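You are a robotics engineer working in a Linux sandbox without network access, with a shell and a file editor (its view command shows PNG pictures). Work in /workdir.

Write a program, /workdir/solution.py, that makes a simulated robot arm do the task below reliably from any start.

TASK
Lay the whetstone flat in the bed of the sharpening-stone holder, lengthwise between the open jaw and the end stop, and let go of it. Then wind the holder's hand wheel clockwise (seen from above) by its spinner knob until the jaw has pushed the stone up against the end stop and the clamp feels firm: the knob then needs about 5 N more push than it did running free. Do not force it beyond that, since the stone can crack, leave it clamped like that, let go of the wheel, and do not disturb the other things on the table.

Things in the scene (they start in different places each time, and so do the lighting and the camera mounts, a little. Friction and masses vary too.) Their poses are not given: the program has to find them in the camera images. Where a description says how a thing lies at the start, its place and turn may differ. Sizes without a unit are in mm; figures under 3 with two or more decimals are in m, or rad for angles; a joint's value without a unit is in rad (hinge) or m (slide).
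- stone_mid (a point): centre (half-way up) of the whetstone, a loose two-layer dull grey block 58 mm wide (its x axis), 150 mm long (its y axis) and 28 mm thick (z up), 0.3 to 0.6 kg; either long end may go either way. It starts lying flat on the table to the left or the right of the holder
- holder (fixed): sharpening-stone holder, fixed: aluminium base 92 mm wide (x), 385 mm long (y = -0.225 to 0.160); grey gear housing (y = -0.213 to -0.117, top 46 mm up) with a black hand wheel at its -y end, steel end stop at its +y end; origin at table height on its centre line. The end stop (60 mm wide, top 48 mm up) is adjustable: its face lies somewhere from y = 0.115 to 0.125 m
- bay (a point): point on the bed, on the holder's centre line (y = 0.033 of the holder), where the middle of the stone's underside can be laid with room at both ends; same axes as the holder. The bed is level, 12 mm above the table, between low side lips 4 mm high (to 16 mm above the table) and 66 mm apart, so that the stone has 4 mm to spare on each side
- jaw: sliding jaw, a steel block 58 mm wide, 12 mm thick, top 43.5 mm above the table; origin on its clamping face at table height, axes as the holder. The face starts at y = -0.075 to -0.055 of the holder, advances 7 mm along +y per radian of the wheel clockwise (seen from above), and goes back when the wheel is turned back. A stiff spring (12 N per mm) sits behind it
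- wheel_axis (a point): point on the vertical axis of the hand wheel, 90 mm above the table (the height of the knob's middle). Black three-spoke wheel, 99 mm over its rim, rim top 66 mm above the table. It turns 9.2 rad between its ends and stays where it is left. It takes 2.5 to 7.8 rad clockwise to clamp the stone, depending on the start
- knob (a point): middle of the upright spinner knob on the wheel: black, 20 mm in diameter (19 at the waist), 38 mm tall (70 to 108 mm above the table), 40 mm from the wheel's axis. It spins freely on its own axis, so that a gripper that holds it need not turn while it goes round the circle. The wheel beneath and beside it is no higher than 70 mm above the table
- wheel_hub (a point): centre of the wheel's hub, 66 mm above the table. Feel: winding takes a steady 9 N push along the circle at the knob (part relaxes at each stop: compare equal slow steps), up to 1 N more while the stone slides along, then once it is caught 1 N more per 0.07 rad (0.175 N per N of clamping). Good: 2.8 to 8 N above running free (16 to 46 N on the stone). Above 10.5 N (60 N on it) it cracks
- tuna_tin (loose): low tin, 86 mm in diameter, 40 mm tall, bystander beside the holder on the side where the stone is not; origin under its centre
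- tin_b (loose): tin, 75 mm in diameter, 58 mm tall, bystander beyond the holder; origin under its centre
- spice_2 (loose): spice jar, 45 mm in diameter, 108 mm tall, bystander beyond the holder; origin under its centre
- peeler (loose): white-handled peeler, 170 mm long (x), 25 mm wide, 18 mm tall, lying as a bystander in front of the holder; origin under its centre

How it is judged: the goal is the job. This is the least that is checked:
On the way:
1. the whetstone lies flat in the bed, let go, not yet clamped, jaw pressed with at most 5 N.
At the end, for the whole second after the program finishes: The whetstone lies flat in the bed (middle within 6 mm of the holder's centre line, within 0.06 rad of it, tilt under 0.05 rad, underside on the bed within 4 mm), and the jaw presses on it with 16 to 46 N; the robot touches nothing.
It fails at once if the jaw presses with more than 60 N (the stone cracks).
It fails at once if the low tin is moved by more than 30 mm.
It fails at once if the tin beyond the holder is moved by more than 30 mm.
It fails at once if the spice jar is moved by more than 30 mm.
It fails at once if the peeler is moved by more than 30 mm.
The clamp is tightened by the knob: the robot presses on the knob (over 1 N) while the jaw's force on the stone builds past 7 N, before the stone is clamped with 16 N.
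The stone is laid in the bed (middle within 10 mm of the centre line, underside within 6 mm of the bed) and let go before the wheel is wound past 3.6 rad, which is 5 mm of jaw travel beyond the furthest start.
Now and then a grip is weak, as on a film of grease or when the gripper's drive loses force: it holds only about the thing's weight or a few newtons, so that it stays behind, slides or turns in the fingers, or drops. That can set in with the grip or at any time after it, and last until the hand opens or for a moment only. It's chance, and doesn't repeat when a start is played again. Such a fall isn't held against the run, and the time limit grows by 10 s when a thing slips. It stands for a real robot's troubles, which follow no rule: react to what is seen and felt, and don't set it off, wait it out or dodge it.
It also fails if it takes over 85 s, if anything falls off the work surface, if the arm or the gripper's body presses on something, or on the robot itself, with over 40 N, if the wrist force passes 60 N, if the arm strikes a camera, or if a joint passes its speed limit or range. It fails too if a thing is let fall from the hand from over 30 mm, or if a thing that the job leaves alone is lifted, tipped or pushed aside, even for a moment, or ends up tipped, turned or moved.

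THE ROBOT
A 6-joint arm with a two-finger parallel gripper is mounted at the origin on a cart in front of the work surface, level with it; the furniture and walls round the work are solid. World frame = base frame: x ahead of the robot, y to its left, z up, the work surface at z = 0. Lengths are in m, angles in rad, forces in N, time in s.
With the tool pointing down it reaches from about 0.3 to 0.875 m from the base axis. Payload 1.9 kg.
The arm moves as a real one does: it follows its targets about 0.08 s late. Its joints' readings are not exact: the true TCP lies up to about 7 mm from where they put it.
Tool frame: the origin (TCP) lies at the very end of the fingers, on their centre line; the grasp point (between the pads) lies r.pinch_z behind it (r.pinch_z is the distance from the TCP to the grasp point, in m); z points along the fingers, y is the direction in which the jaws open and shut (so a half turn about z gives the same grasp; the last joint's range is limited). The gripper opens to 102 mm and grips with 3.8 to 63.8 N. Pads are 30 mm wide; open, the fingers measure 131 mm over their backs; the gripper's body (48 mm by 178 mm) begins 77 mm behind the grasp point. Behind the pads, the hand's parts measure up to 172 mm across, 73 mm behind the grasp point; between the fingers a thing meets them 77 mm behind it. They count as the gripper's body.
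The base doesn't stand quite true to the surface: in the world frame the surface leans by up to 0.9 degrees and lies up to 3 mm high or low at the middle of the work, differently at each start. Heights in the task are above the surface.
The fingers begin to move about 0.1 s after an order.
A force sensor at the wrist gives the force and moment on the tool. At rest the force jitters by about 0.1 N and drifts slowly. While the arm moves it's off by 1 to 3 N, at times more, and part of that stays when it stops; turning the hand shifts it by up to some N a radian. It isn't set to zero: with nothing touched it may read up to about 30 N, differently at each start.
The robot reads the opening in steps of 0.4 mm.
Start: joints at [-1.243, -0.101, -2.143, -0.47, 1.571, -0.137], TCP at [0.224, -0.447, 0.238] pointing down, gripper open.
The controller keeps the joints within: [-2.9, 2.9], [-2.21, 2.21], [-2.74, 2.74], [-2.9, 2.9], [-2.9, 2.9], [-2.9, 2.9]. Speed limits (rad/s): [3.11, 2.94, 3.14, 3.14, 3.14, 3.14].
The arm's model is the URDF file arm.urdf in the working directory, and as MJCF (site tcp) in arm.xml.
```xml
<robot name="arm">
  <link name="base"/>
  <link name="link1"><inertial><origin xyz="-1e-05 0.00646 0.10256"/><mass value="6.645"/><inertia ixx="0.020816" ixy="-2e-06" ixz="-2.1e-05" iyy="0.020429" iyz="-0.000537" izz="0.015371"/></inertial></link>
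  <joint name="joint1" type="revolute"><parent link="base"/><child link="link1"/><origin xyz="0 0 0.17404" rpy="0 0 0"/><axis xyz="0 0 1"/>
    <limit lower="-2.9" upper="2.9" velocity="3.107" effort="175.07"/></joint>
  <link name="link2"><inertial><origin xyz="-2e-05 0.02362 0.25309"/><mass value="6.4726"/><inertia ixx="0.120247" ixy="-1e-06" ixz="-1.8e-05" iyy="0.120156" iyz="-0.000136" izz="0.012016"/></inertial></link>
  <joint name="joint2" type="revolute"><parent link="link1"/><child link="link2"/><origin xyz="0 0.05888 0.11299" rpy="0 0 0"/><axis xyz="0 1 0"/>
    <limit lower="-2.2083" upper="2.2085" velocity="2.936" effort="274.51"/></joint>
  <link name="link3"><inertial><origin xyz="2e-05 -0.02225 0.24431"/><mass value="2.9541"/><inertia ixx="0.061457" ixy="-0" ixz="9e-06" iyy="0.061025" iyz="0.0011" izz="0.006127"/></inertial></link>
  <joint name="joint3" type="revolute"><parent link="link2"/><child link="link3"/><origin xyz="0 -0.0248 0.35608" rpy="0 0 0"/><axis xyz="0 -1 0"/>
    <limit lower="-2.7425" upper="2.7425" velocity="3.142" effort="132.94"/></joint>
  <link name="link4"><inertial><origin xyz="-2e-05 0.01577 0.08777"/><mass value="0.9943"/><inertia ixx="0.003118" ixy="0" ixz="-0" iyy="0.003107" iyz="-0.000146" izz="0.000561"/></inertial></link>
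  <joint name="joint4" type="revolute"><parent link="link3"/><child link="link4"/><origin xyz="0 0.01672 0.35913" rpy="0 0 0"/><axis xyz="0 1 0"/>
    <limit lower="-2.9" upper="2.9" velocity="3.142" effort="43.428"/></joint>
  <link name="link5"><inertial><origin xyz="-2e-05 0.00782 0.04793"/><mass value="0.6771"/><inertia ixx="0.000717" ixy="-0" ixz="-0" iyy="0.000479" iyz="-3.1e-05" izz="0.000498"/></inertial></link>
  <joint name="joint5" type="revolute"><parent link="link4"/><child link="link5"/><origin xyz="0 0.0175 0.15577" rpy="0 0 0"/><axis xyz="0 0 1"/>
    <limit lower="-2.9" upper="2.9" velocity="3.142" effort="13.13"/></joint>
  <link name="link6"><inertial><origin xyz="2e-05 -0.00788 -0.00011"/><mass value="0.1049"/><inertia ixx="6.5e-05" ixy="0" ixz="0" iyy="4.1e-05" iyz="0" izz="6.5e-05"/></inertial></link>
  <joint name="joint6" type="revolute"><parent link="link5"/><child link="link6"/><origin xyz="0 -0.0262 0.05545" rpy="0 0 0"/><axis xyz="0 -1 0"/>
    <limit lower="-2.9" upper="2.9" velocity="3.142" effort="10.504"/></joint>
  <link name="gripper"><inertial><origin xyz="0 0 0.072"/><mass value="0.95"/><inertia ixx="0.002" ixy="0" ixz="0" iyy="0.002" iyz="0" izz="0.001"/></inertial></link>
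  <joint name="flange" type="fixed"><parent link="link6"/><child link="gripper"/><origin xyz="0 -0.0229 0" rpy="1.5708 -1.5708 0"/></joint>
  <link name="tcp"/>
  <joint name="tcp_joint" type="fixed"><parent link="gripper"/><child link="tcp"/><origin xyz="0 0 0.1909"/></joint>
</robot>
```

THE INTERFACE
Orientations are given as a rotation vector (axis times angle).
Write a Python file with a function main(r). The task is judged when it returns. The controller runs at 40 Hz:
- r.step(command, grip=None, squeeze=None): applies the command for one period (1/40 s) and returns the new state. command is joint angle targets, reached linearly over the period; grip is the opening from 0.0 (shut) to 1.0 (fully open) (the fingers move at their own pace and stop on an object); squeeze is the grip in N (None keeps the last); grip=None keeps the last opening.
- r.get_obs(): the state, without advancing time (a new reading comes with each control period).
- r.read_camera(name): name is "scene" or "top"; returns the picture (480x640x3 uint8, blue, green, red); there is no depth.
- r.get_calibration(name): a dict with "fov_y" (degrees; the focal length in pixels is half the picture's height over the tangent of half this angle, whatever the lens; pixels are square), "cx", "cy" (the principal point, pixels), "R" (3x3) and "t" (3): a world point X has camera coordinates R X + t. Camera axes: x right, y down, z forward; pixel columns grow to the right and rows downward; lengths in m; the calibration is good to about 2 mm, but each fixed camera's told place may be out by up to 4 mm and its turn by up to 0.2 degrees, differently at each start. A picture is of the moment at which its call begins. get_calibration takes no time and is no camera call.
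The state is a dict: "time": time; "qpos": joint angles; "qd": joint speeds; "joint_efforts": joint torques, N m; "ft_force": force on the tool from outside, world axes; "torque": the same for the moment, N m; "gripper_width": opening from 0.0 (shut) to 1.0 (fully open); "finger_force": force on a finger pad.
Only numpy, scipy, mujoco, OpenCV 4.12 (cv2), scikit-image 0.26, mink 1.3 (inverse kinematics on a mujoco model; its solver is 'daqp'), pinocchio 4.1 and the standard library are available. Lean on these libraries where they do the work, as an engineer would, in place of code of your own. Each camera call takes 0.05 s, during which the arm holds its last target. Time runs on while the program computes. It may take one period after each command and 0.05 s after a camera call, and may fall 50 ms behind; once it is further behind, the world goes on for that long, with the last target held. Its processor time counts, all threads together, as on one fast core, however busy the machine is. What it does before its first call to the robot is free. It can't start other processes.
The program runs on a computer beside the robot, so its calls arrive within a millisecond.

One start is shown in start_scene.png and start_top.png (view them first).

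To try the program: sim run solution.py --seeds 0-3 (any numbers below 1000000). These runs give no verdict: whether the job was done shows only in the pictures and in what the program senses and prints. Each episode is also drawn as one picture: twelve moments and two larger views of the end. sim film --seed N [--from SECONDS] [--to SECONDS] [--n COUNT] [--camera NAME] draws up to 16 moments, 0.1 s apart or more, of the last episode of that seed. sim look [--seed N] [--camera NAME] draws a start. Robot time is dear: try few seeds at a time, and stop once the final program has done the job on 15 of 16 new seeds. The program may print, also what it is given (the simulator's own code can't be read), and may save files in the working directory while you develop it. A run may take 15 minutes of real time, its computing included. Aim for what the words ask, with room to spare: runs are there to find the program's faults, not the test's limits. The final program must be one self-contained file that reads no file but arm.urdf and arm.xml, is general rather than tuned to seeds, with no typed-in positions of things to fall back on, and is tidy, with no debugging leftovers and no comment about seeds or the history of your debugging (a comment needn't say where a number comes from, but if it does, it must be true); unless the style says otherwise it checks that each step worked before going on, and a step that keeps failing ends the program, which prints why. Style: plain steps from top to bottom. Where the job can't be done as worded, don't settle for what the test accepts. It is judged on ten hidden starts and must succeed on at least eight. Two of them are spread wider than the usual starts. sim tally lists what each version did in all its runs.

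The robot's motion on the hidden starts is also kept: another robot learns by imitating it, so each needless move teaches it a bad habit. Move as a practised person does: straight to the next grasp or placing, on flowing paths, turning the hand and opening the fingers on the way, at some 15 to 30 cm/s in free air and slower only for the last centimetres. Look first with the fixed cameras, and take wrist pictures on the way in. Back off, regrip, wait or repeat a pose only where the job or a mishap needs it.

```bash
cd /workdir; ls -la; cat arm.xml; sim --help
```

View /workdir/start_scene.png

View /workdir/start_top.png

```text
total 764
drwxr-xr-x  3 agent agent   4096 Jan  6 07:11 .
drwxr-xr-x 23 root  root    4096 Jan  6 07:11 ..
-rw-r--r--  1 agent agent   3054 Jan  1  1970 arm.urdf
-rw-r--r--  1 agent agent   2091 Jan  1  1970 arm.xml
drwxr-xr-x  2 agent agent   4096 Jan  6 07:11 pics
-rw-r--r--  1 agent agent 401088 Jan  1  1970 start_scene.png
-rw-r--r--  1 agent agent 358302 Jan  1  1970 start_top.png
<mujoco model="arm">
  <compiler angle="radian" eulerseq="XYZ"/>
  <worldbody>
    <body name="link1" pos="0 0 0.17404" euler="0 0 0">
      <joint name="joint1" axis="0 0 1" range="-2.9 2.9" armature="6.65"/>
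      <inertial pos="-1e-05 0.00646 0.10256" mass="6.645" fullinertia="0.020816 0.020429 0.015371 -2e-06 -2.1e-05 -0.000537"/>
      <body name="link2" pos="0 0.05888 0.11299" euler="0 0 0">
        <joint name="joint2" axis="0 1 0" range="-2.2083 2.2085" armature="11.3"/>
        <inertial pos="-2e-05 0.02362 0.25309" mass="6.4726" fullinertia="0.120247 0.120156 0.012016 -1e-06 -1.8e-05 -0.000136"/>
        <body name="link3" pos="0 -0.0248 0.35608" euler="0 0 0">
          <joint name="joint3" axis="0 -1 0" range="-2.7425 2.7425" armature="2.36"/>
          <inertial pos="2e-05 -0.02225 0.24431" mass="2.9541" fullinertia="0.061457 0.061025 0.006127 -0 9e-06 0.0011"/>
          <body name="link4" pos="0 0.01672 0.35913" euler="0 0 0">
            <joint name="joint4" axis="0 1 0" range="-2.9 2.9" armature="0.246"/>
            <inertial pos="-2e-05 0.01577 0.08777" mass="0.9943" fullinertia="0.003118 0.003107 0.000561 0 -0 -0.000146"/>
            <body name="link5" pos="0 0.0175 0.15577" euler="0 0 0">
              <joint name="joint5" axis="0 0 1" range="-2.9 2.9" armature="0.0996"/>
              <inertial pos="-2e-05 0.00782 0.04793" mass="0.6771" fullinertia="0.000717 0.000479 0.000498 -0 -0 -3.1e-05"/>
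              <body name="link6" pos="0 -0.0262 0.05545" euler="0 0 0">
                <joint name="joint6" axis="0 -1 0" range="-2.9 2.9" armature="0.0619"/>
                <inertial pos="2e-05 -0.00788 -0.00011" mass="0.1049" fullinertia="6.5e-05 4.1e-05 6.5e-05 0 0 0"/>
                <body name="gripper" pos="0 -0.0229 0" euler="1.5708 -1.5708 0">
                  <inertial pos="0 0 0.072" mass="0.95" diaginertia="0.002 0.002 0.001"/>
                  <site name="tcp" pos="0 0 0.1909"/>
                </body>
              </body>
            </body>
          </body>
        </body>
      </body>
    </body>
  </worldbody>
</mujoco>usage: sim [-h] {run,look,film,tally} ...

positional arguments:
  {run,look,film,tally}

options:
  -h, --help            show this help message and exit
```

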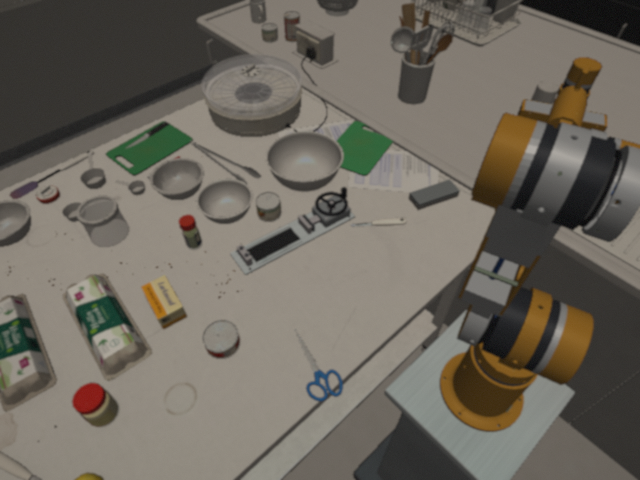

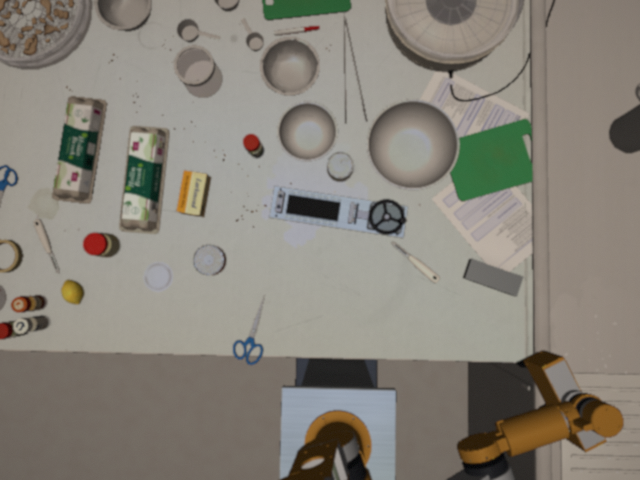

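```bash
cd /workdir; for c in run look film tally; do sim $c -h; done; ls pics; nproc; python -V; which python3
cat > grab.py <<'E'
import numpy as np, cv2, pickle, os, time
def main(r):
    o=r.get_obs()
    d={n:(r.read_camera(n), r.get_calibration(n)) for n in ('top','scene')}
    d['top2']=r.read_camera('top')
    d['obs']=o
    os.makedirs('data',exist_ok=True)
    n=len(os.listdir('data'))
    pickle.dump(d,open(f'data/{time.time():.3f}.pkl','wb'))
    print(o, d['top'][1], d['scene'][1], r.pinch_z, [a for a in dir(r) if not a.startswith('_')])
E
time sim run grab.py --seeds 0-1
```

```text
usage: sim run [-h] [--seeds SEEDS] [--film] program

positional arguments:
  program

options:
  -h, --help     show this help message and exit
  --seeds SEEDS
  --film
usage: sim look [-h] [--seed SEED] [--camera CAMERA]

options:
  -h, --help       show this help message and exit
  --seed SEED
  --camera CAMERA
usage: sim film [-h] [--seed SEED] [--from START] [--to STOP] [--n N]
                [--camera CAMERA]

options:
  -h, --help       show this help message and exit
  --seed SEED
  --from START
  --to STOP
  --n N
  --camera CAMERA
usage: sim tally [-h] [program]

positional arguments:
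  program

options:
  -h, --help  show this help message and exit
4
Python 3.13.15
/bin/python3
seed 0: ran (1.45 s)
  peaks (forces smoothed over 0.04 s; joint_speed as a share of its limit): {'wrist_N': 0.02, 'joint_speed': 0.0}
  printed:
    {'time': 0.0, 'qpos': array([-1.24300743, -0.10129216, -2.14339614, -0.46979221,  1.57080079,
           -0.13702636]), 'qd': array([ 0.00123017, -0.00055721, -0.00227353, -0.00046656, -0.00161175,
            0.0002722 ]), 'joint_efforts': array([-7.31711995e-02, -1.84801914e+01,  1.92948189e+01, -4.52302535e+00,
           -8.24065583e-03,  1.15933888e-02]), 'ft_force': array([  3.99335457,   7.49174153, -12.53696193]), 'torque': array([ 0.22717057, -0.02057937,  0.06147271]), 'finger_force': 0.0, 'gripper_width': 0.9987151824244803} {'fov_y': 51.20801353052631, 'cx': 322.21176915603843, 'cy': 236.19535642616168, 'R': array([[ 0.00410914, -0.99996939, -0.00665821],
           [-0.99835503, -0.00372155, -0.05721345],
           [ 0.05718692,  0.00688236, -0.99833977]]), 't': array([0.04773186, 0.56306973, 1.36597308])} {'fov_y': 56.78252846930245, 'cx': 314.8979839389174, 'cy': 242.68612180744432, 'R': array([[-0.69113646, -0.7223353 , -0.02370877],
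           [-0.53888094,  0.53691088, -0.64910248],
           [ 0.48159913, -0.43584219, -0.76033142]]), 't': array([0.38057778, 0.32622217, 0.99922919])} 0.0115 ['MotionError', 'get_calibration', 'get_obs', 'pinch_z', 'read_camera', 'step']
seed 1: ran (1.45 s)
  peaks (forces smoothed over 0.04 s; joint_speed as a share of its limit): {'wrist_N': 0.03, 'joint_speed': 0.0}
  printed:
    {'time': 0.0, 'qpos': array([-1.24300231, -0.10127744, -2.1426287 , -0.46980298,  1.57079881,
           -0.13699393]), 'qd': array([-0.00022203,  0.00052655, -0.00119826, -0.00018081,  0.00234005,
            0.00173569]), 'joint_efforts': array([  0.19855443, -18.65989967,  21.10408015,  -4.51489057,
             0.03975166,   0.02694571]), 'ft_force': array([ 1.06495179, -7.2729188 , -3.23635491]), 'torque': array([0.02746123, 0.01280078, 0.00089835]), 'finger_force': 0.0, 'gripper_width': 0.9987151824244803} {'fov_y': 51.20801353052631, 'cx': 322.21176915603843, 'cy': 236.19535642616168, 'R': array([[-0.01928655, -0.99977938,  0.00832018],
           [-0.9996084 ,  0.01911317, -0.02043832],
           [ 0.02027478, -0.00871111, -0.9997565 ]]), 't': array([0.03989617, 0.53042969, 1.38092324])} {'fov_y': 56.78252846930245, 'cx': 314.8979839389174, 'cy': 242.68612180744432, 'R': array([[-0.6532818 , -0.75709791,  0.00506384],
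           [-0.57762065,  0.49406891, -0.64980789],
           [ 0.48946632, -0.42743265, -0.76008161]]), 't': array([0.4106244 , 0.3533455 , 0.99601071])} 0.0115 ['MotionError', 'get_calibration', 'get_obs', 'pinch_z', 'read_camera', 'step']
2 run

real	0m5.283s
user	0m0.020s
sys	0m0.007s
```

```bash
cd /workdir; rm -r data; sed -i '/print/d' grab.py; sim run grab.py --seeds 0-29 | grep -v peaks | tail -3; ls data | head -40; ls pics | head; python3 -c "import numpy,cv2,scipy,mujoco,mink;print(numpy.__version__)"; python3 -c "import matplotlib"
```

```text
seed 28: ran (1.45 s)
seed 29: ran (1.45 s)
30 run
1799219520.656.pkl
1799219520.709.pkl
1799219522.956.pkl
1799219523.221.pkl
1799219524.802.pkl
1799219524.860.pkl
1799219526.603.pkl
1799219526.651.pkl
1799219528.463.pkl
1799219528.698.pkl
1799219530.152.pkl
1799219530.255.pkl
1799219532.055.pkl
1799219532.280.pkl
1799219533.806.pkl
1799219533.862.pkl
1799219535.572.pkl
1799219535.802.pkl
1799219537.240.pkl
1799219537.589.pkl
1799219538.848.pkl
1799219539.503.pkl
1799219541.091.pkl
1799219541.394.pkl
1799219542.469.pkl
1799219543.251.pkl
1799219544.608.pkl
1799219545.110.pkl
1799219545.750.pkl
1799219546.475.pkl
2.3.5
Traceback (most recent call last):
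  File "<string>", line 1, in <module>
    import matplotlib
ModuleNotFoundError: No module named 'matplotlib'
```

```bash
cd /workdir; ls pics; cat > common.py <<'E'
import pickle,glob,numpy as np,cv2
D=[pickle.load(open(f,'rb')) for f in sorted(glob.glob('data/*.pkl'))]
def proj(cal,X):
    f=240/np.tan(np.radians(cal['fov_y'])/2)
    c=X@cal['R'].T+cal['t']
    return np.stack([f*c[...,0]/c[...,2]+cal['cx'],f*c[...,1]/c[...,2]+cal['cy']],-1)
def ortho(img,cal,z,x0,x1,y0,y1,res):
    xs=np.arange(x1,x0,-res);ys=np.arange(y1,y0,-res)
    X=np.stack(np.broadcast_arrays(xs[:,None],ys[None,:],z),-1)
    p=proj(cal,X).astype(np.float32)
    return cv2.remap(img,p[...,0],p[...,1],cv2.INTER_CUBIC)
def mont(ims,n):
    while len(ims)%n: ims.append(ims[0]*0)
    return np.vstack([np.hstack(ims[i:i+n]) for i in range(0,len(ims),n)])
E
python3 -c "
from common import *
for k in range(2):
  ims=[ortho(*d['top'],0.02,0.25,0.85,-0.62,0.62,0.002) for d in D[k*15:k*15+15]]
  cv2.imwrite(f'm{k}.png',mont(ims,3))
cv2.imwrite('ms.png',mont([d['scene'][0] for d in D[:9]],3))
for d in D[:30]: print([(-d[c][1]['R'].T@d[c][1]['t']).round(3) for c in ('top','scene')])
"
```

View /workdir/m0.png

View /workdir/m1.png

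View /workdir/ms.png

```text
[array([0.484, 0.04 , 1.396]), array([-0.042,  0.535,  0.981])]
[array([0.503, 0.042, 1.391]), array([-0.015,  0.562,  0.985])]
[array([0.465, 0.027, 1.409]), array([-0.052,  0.548,  0.979])]
[array([0.466, 0.019, 1.416]), array([-0.049,  0.531,  0.987])]
[array([0.46 , 0.022, 1.418]), array([-0.038,  0.558,  0.983])]
[array([0.499, 0.044, 1.391]), array([-0.023,  0.567,  1.004])]
[array([0.484, 0.018, 1.418]), array([-0.015,  0.568,  1.01 ])]
[array([0.477, 0.035, 1.387]), array([-0.062,  0.537,  0.976])]
[array([0.47 , 0.042, 1.416]), array([-0.034,  0.579,  0.977])]
[array([0.468, 0.049, 1.408]), array([-0.054,  0.561,  0.998])]
[array([0.488, 0.029, 1.423]), array([-0.046,  0.557,  0.984])]
[array([0.455, 0.045, 1.384]), array([-0.061,  0.572,  0.987])]
[array([0.453, 0.041, 1.42 ]), array([-0.036,  0.564,  0.982])]
[array([0.498, 0.018, 1.396]), array([-0.028,  0.554,  0.984])]
[array([0.46 , 0.007, 1.383]), array([-0.063,  0.546,  0.974])]
[array([0.452, 0.041, 1.387]), array([-0.043,  0.563,  0.966])]
[array([0.462, 0.042, 1.421]), array([-0.045,  0.542,  0.994])]
[array([0.478, 0.031, 1.387]), array([-0.039,  0.536,  0.984])]
[array([0.438, 0.024, 1.415]), array([-0.049,  0.553,  0.992])]
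[array([0.453, 0.019, 1.416]), array([-0.046,  0.529,  0.99 ])]
[array([0.479, 0.06 , 1.413]), array([-0.061,  0.559,  0.963])]
[array([0.504, 0.038, 1.424]), array([-0.033,  0.561,  1.014])]
[array([0.497, 0.039, 1.422]), array([-0.056,  0.571,  0.984])]
[array([0.462, 0.052, 1.42 ]), array([-0.05 ,  0.545,  0.976])]
[array([0.472, 0.02 , 1.396]), array([-0.052,  0.547,  0.974])]
[array([0.484, 0.058, 1.412]), array([-0.037,  0.547,  0.974])]
[array([0.469, 0.024, 1.408]), array([-0.054,  0.576,  0.973])]
[array([0.457, 0.023, 1.426]), array([-0.042,  0.564,  0.992])]
[array([0.446, 0.033, 1.395]), array([-0.054,  0.562,  1.   ])]
[array([0.483, 0.056, 1.405]), array([-0.023,  0.569,  1.003])]
```

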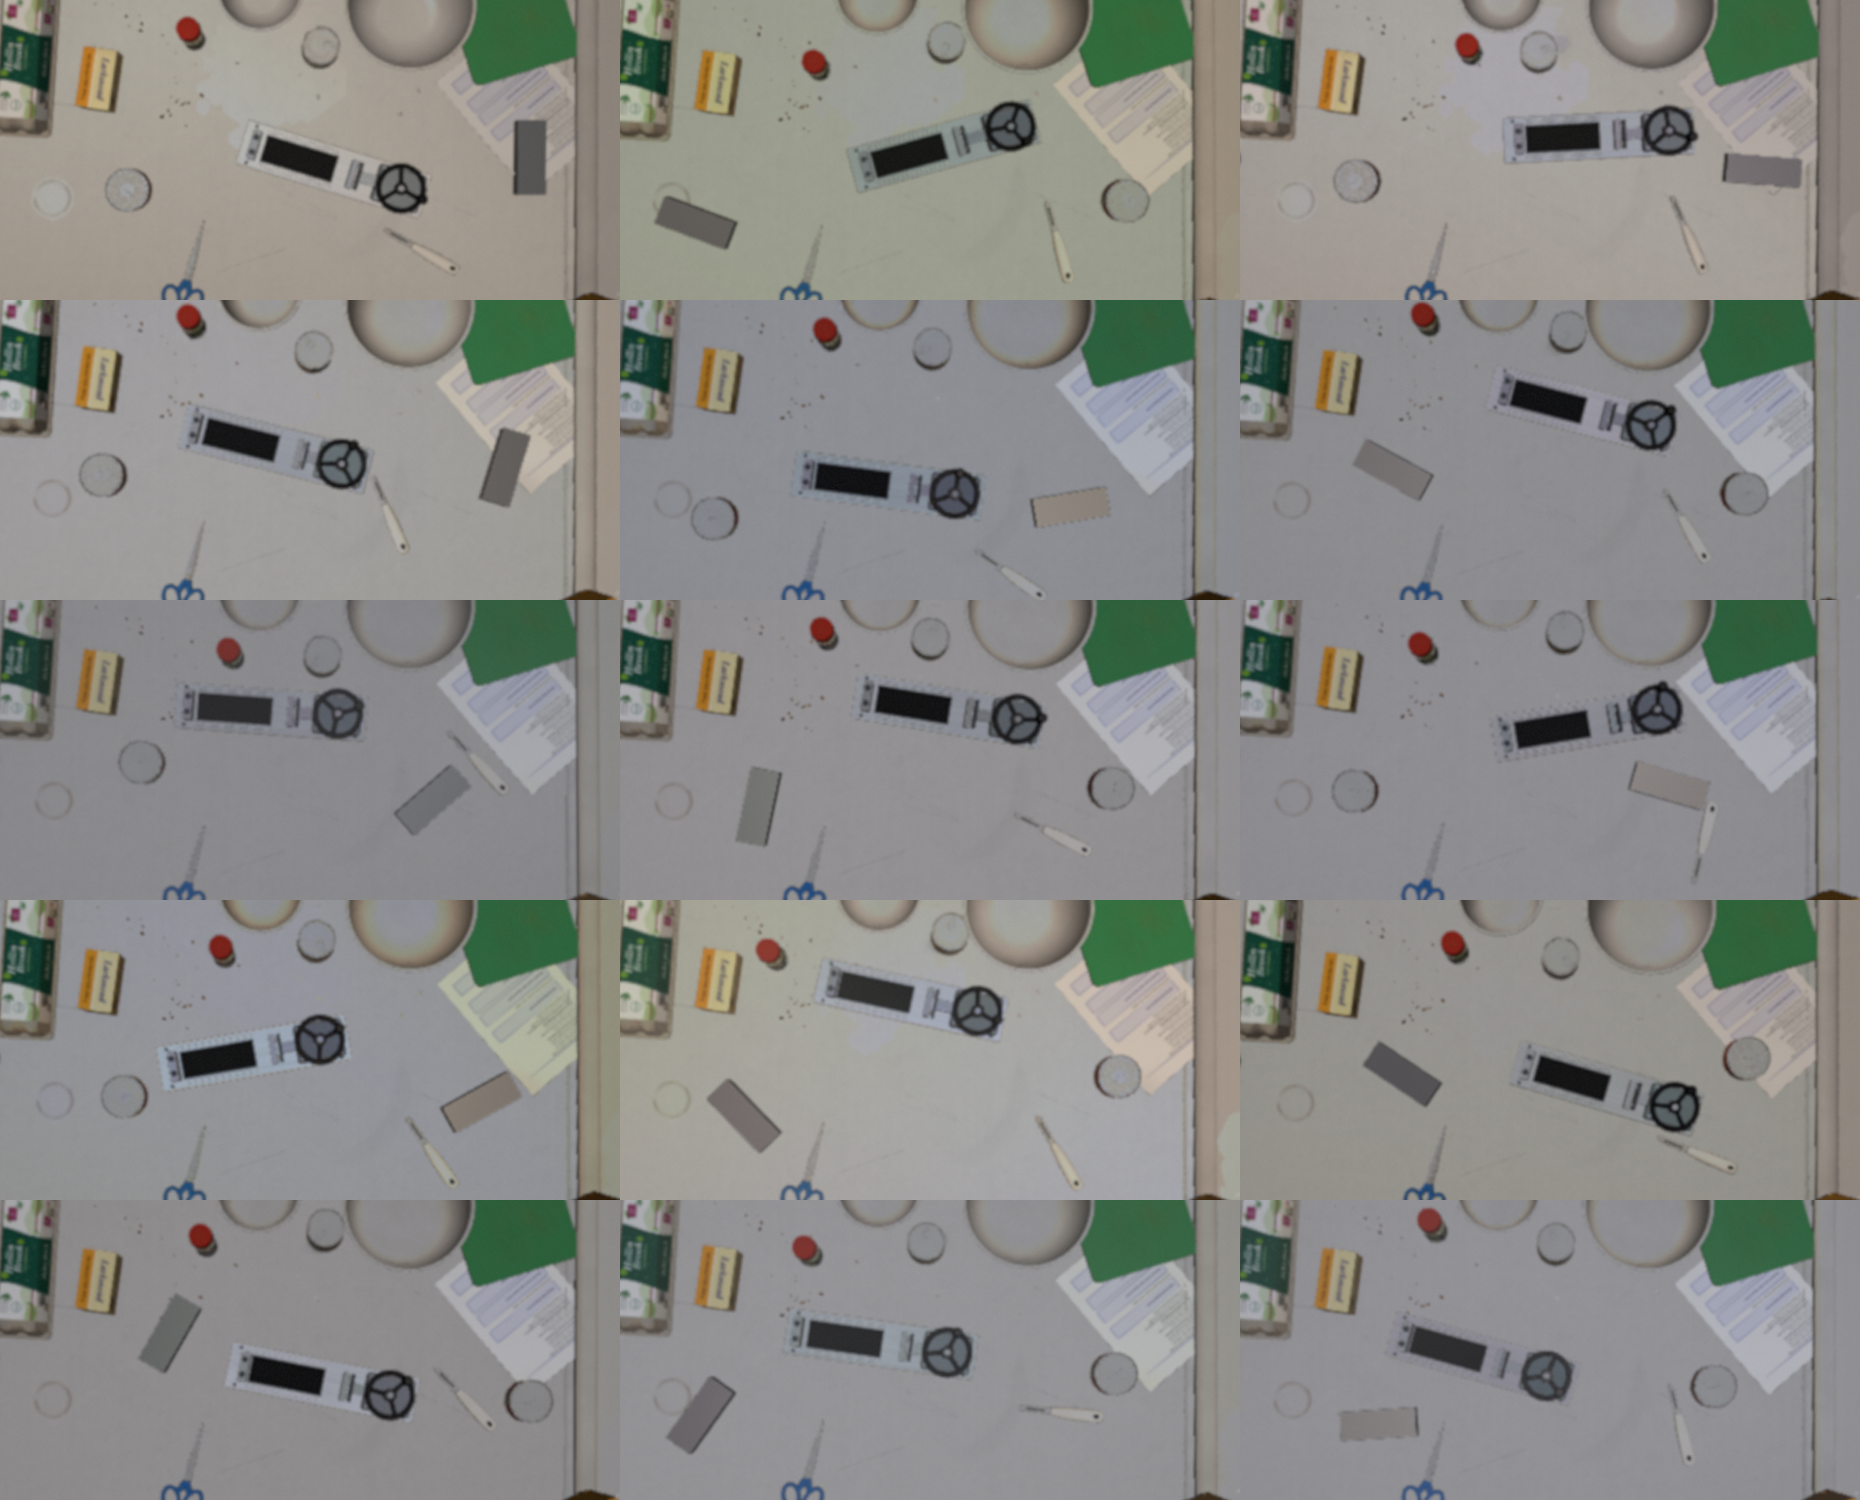

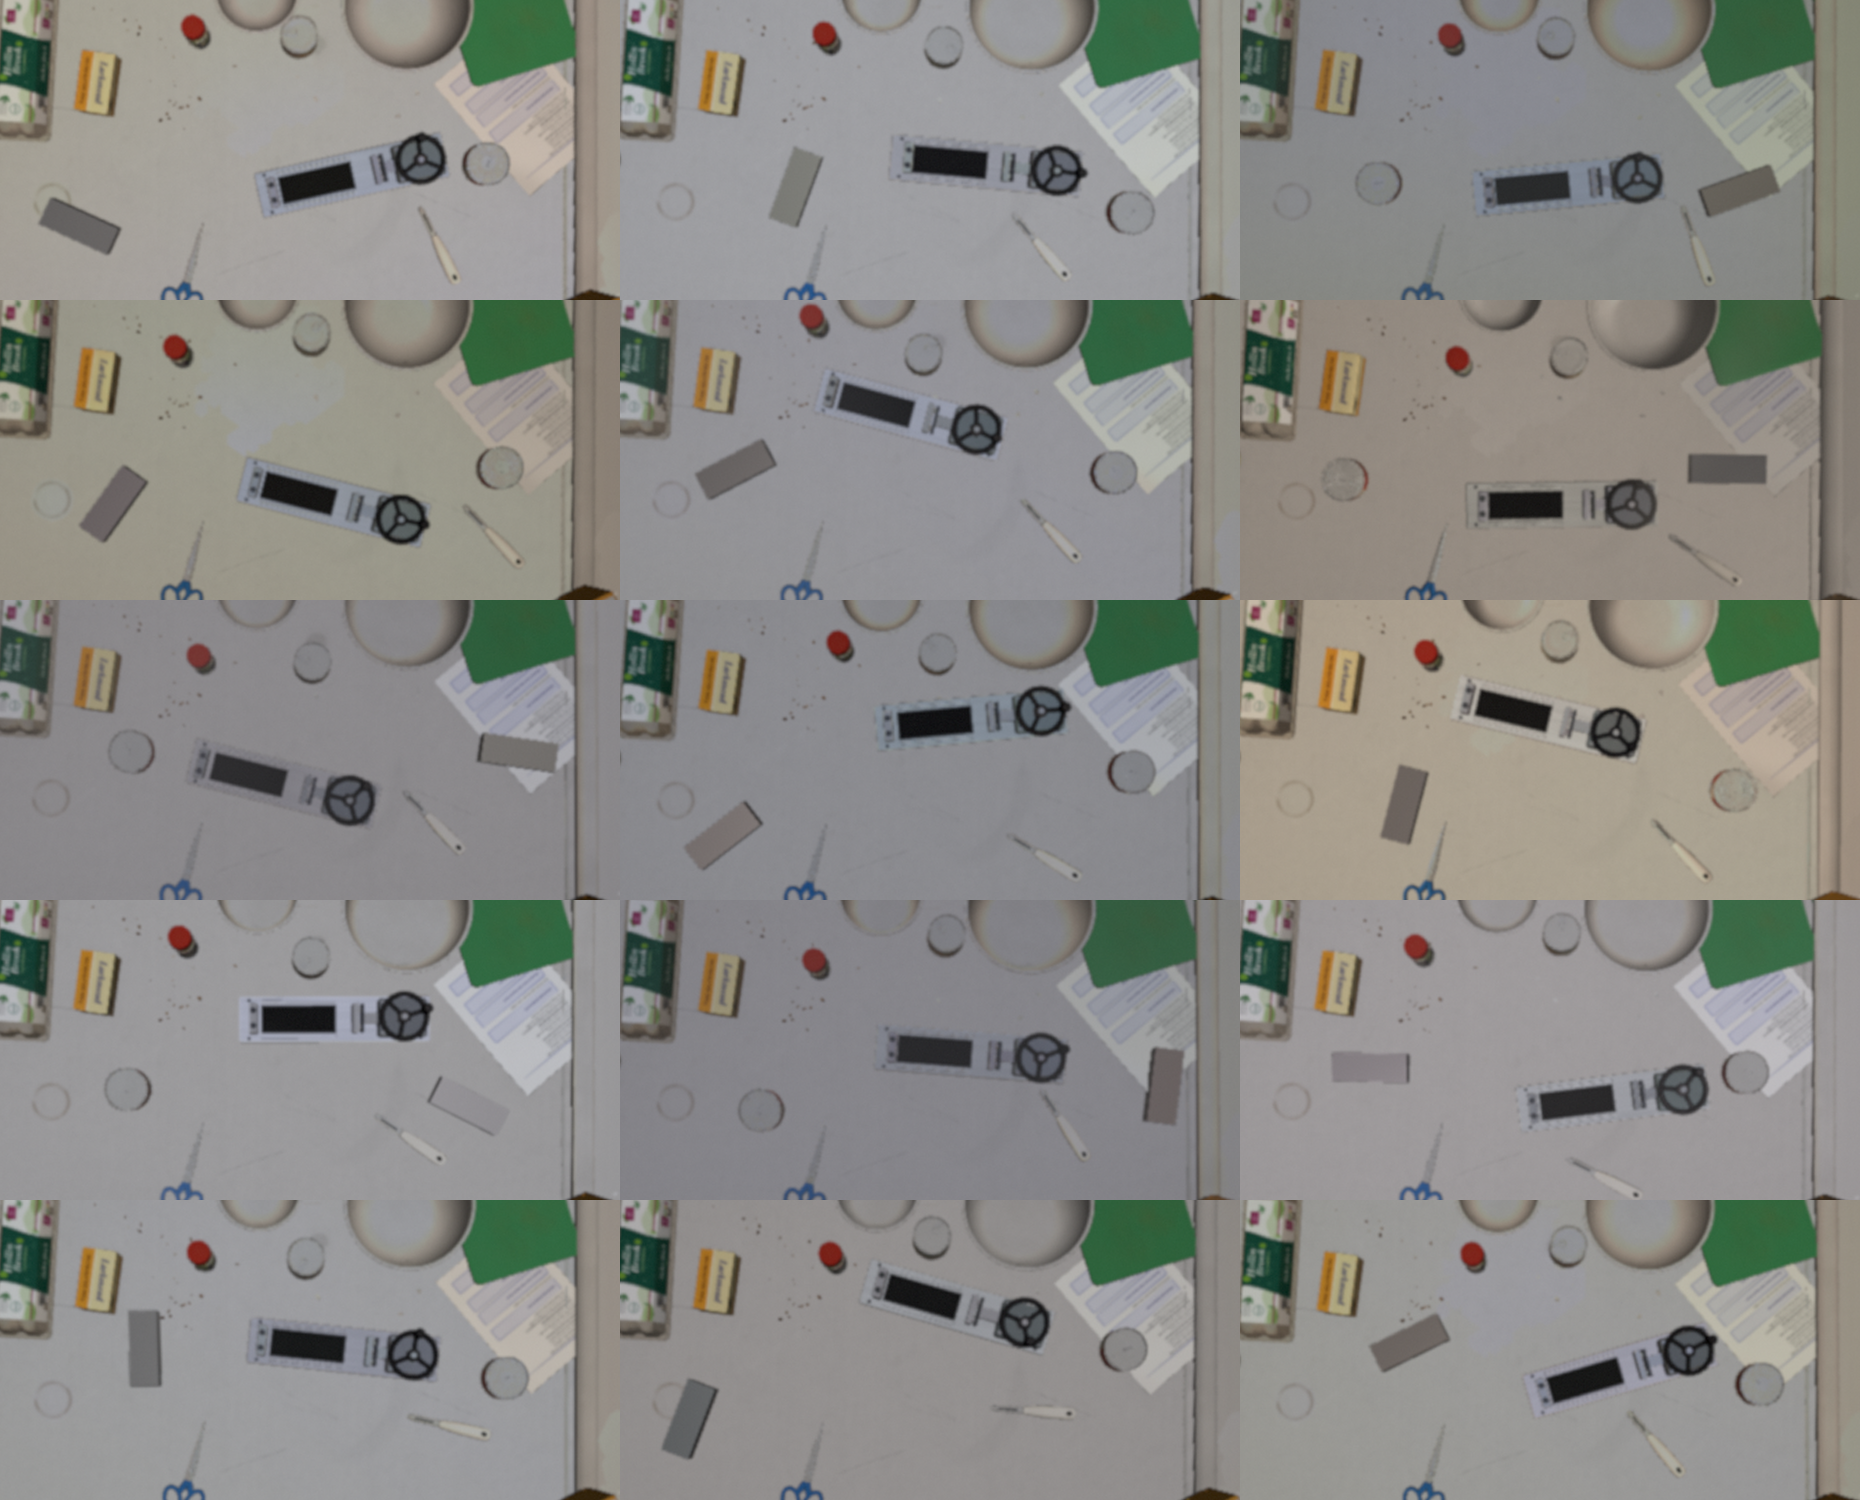

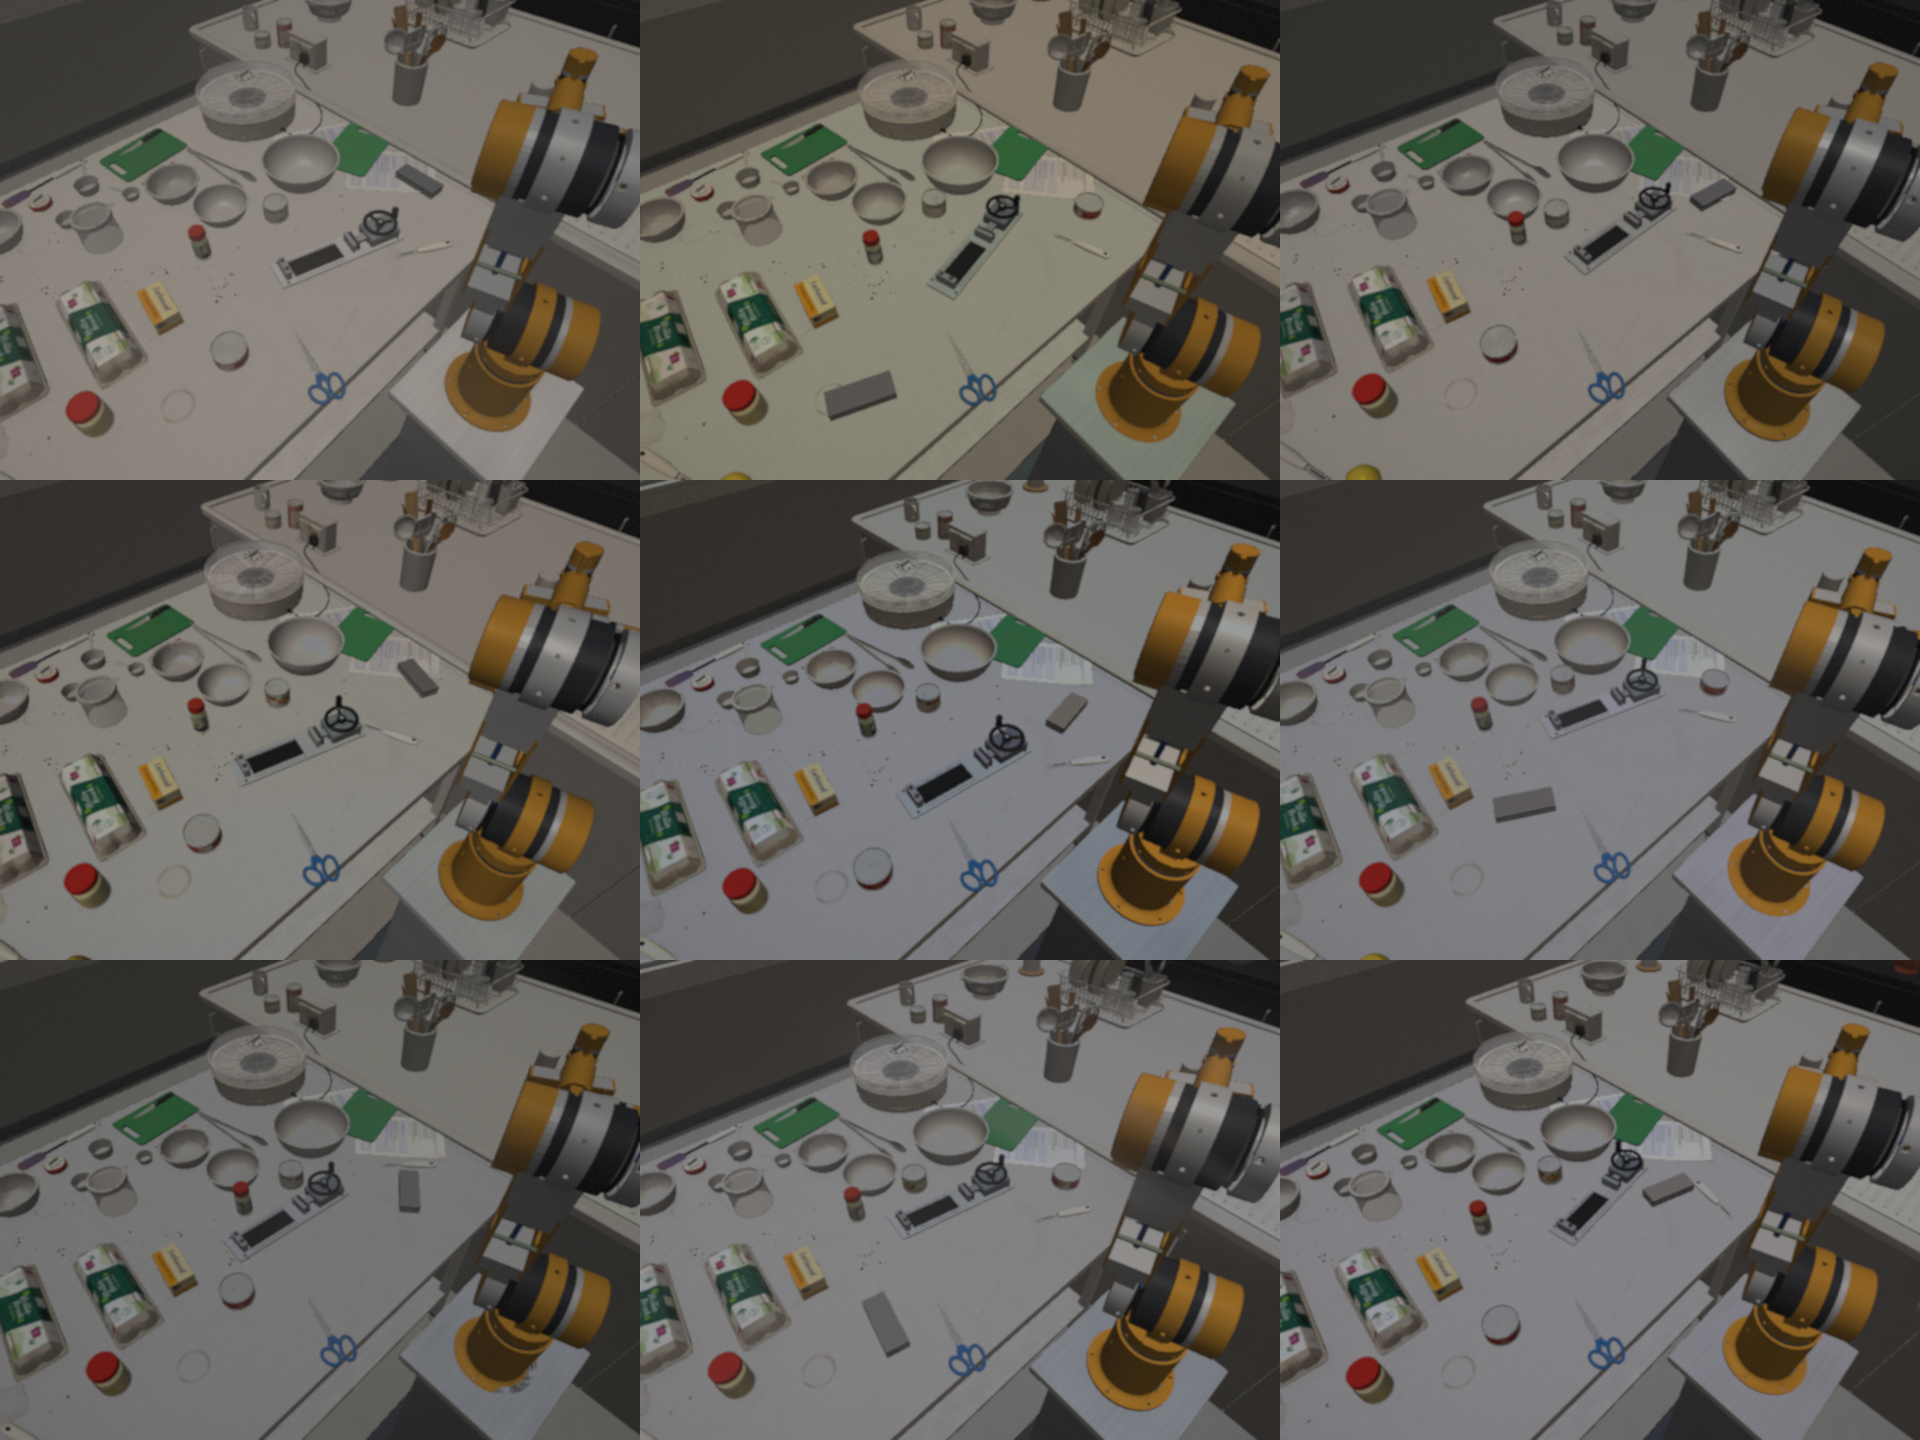

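```bash
cd /workdir; python3 -c "
from common import *
ims=[]
for i in (0,4,6,24):
  d=D[i]
  ims.append(ortho(*d['top'],0.012,0.38,0.68,-0.3,0.2,0.0006))
  ims.append(ortho(*d['scene'],0.012,0.38,0.68,-0.3,0.2,0.0006))
cv2.imwrite('z.png',cv2.convertScaleAbs(mont(ims,2),alpha=1.4))
print([np.std(d['top'][0].astype(float)-d['top2']).round(2) for d in D])
cv2.imwrite('z2.png',cv2.resize(D[0]['top'][0],None,fx=2.5,fy=2.5,interpolation=cv2.INTER_CUBIC))
"
```

View /workdir/z.png

View /workdir/z2.png

```text
[np.float64(1.05), np.float64(1.07), np.float64(1.07), np.float64(1.05), np.float64(1.08), np.float64(1.07), np.float64(1.05), np.float64(1.07), np.float64(1.06), np.float64(1.07), np.float64(1.01), np.float64(1.05), np.float64(1.08), np.float64(1.03), np.float64(1.02), np.float64(1.05), np.float64(1.04), np.float64(1.05), np.float64(1.08), np.float64(1.05), np.float64(1.08), np.float64(1.06), np.float64(1.08), np.float64(1.03), np.float64(1.04), np.float64(1.04), np.float64(1.01), np.float64(1.05), np.float64(1.07), np.float64(1.06)]
```

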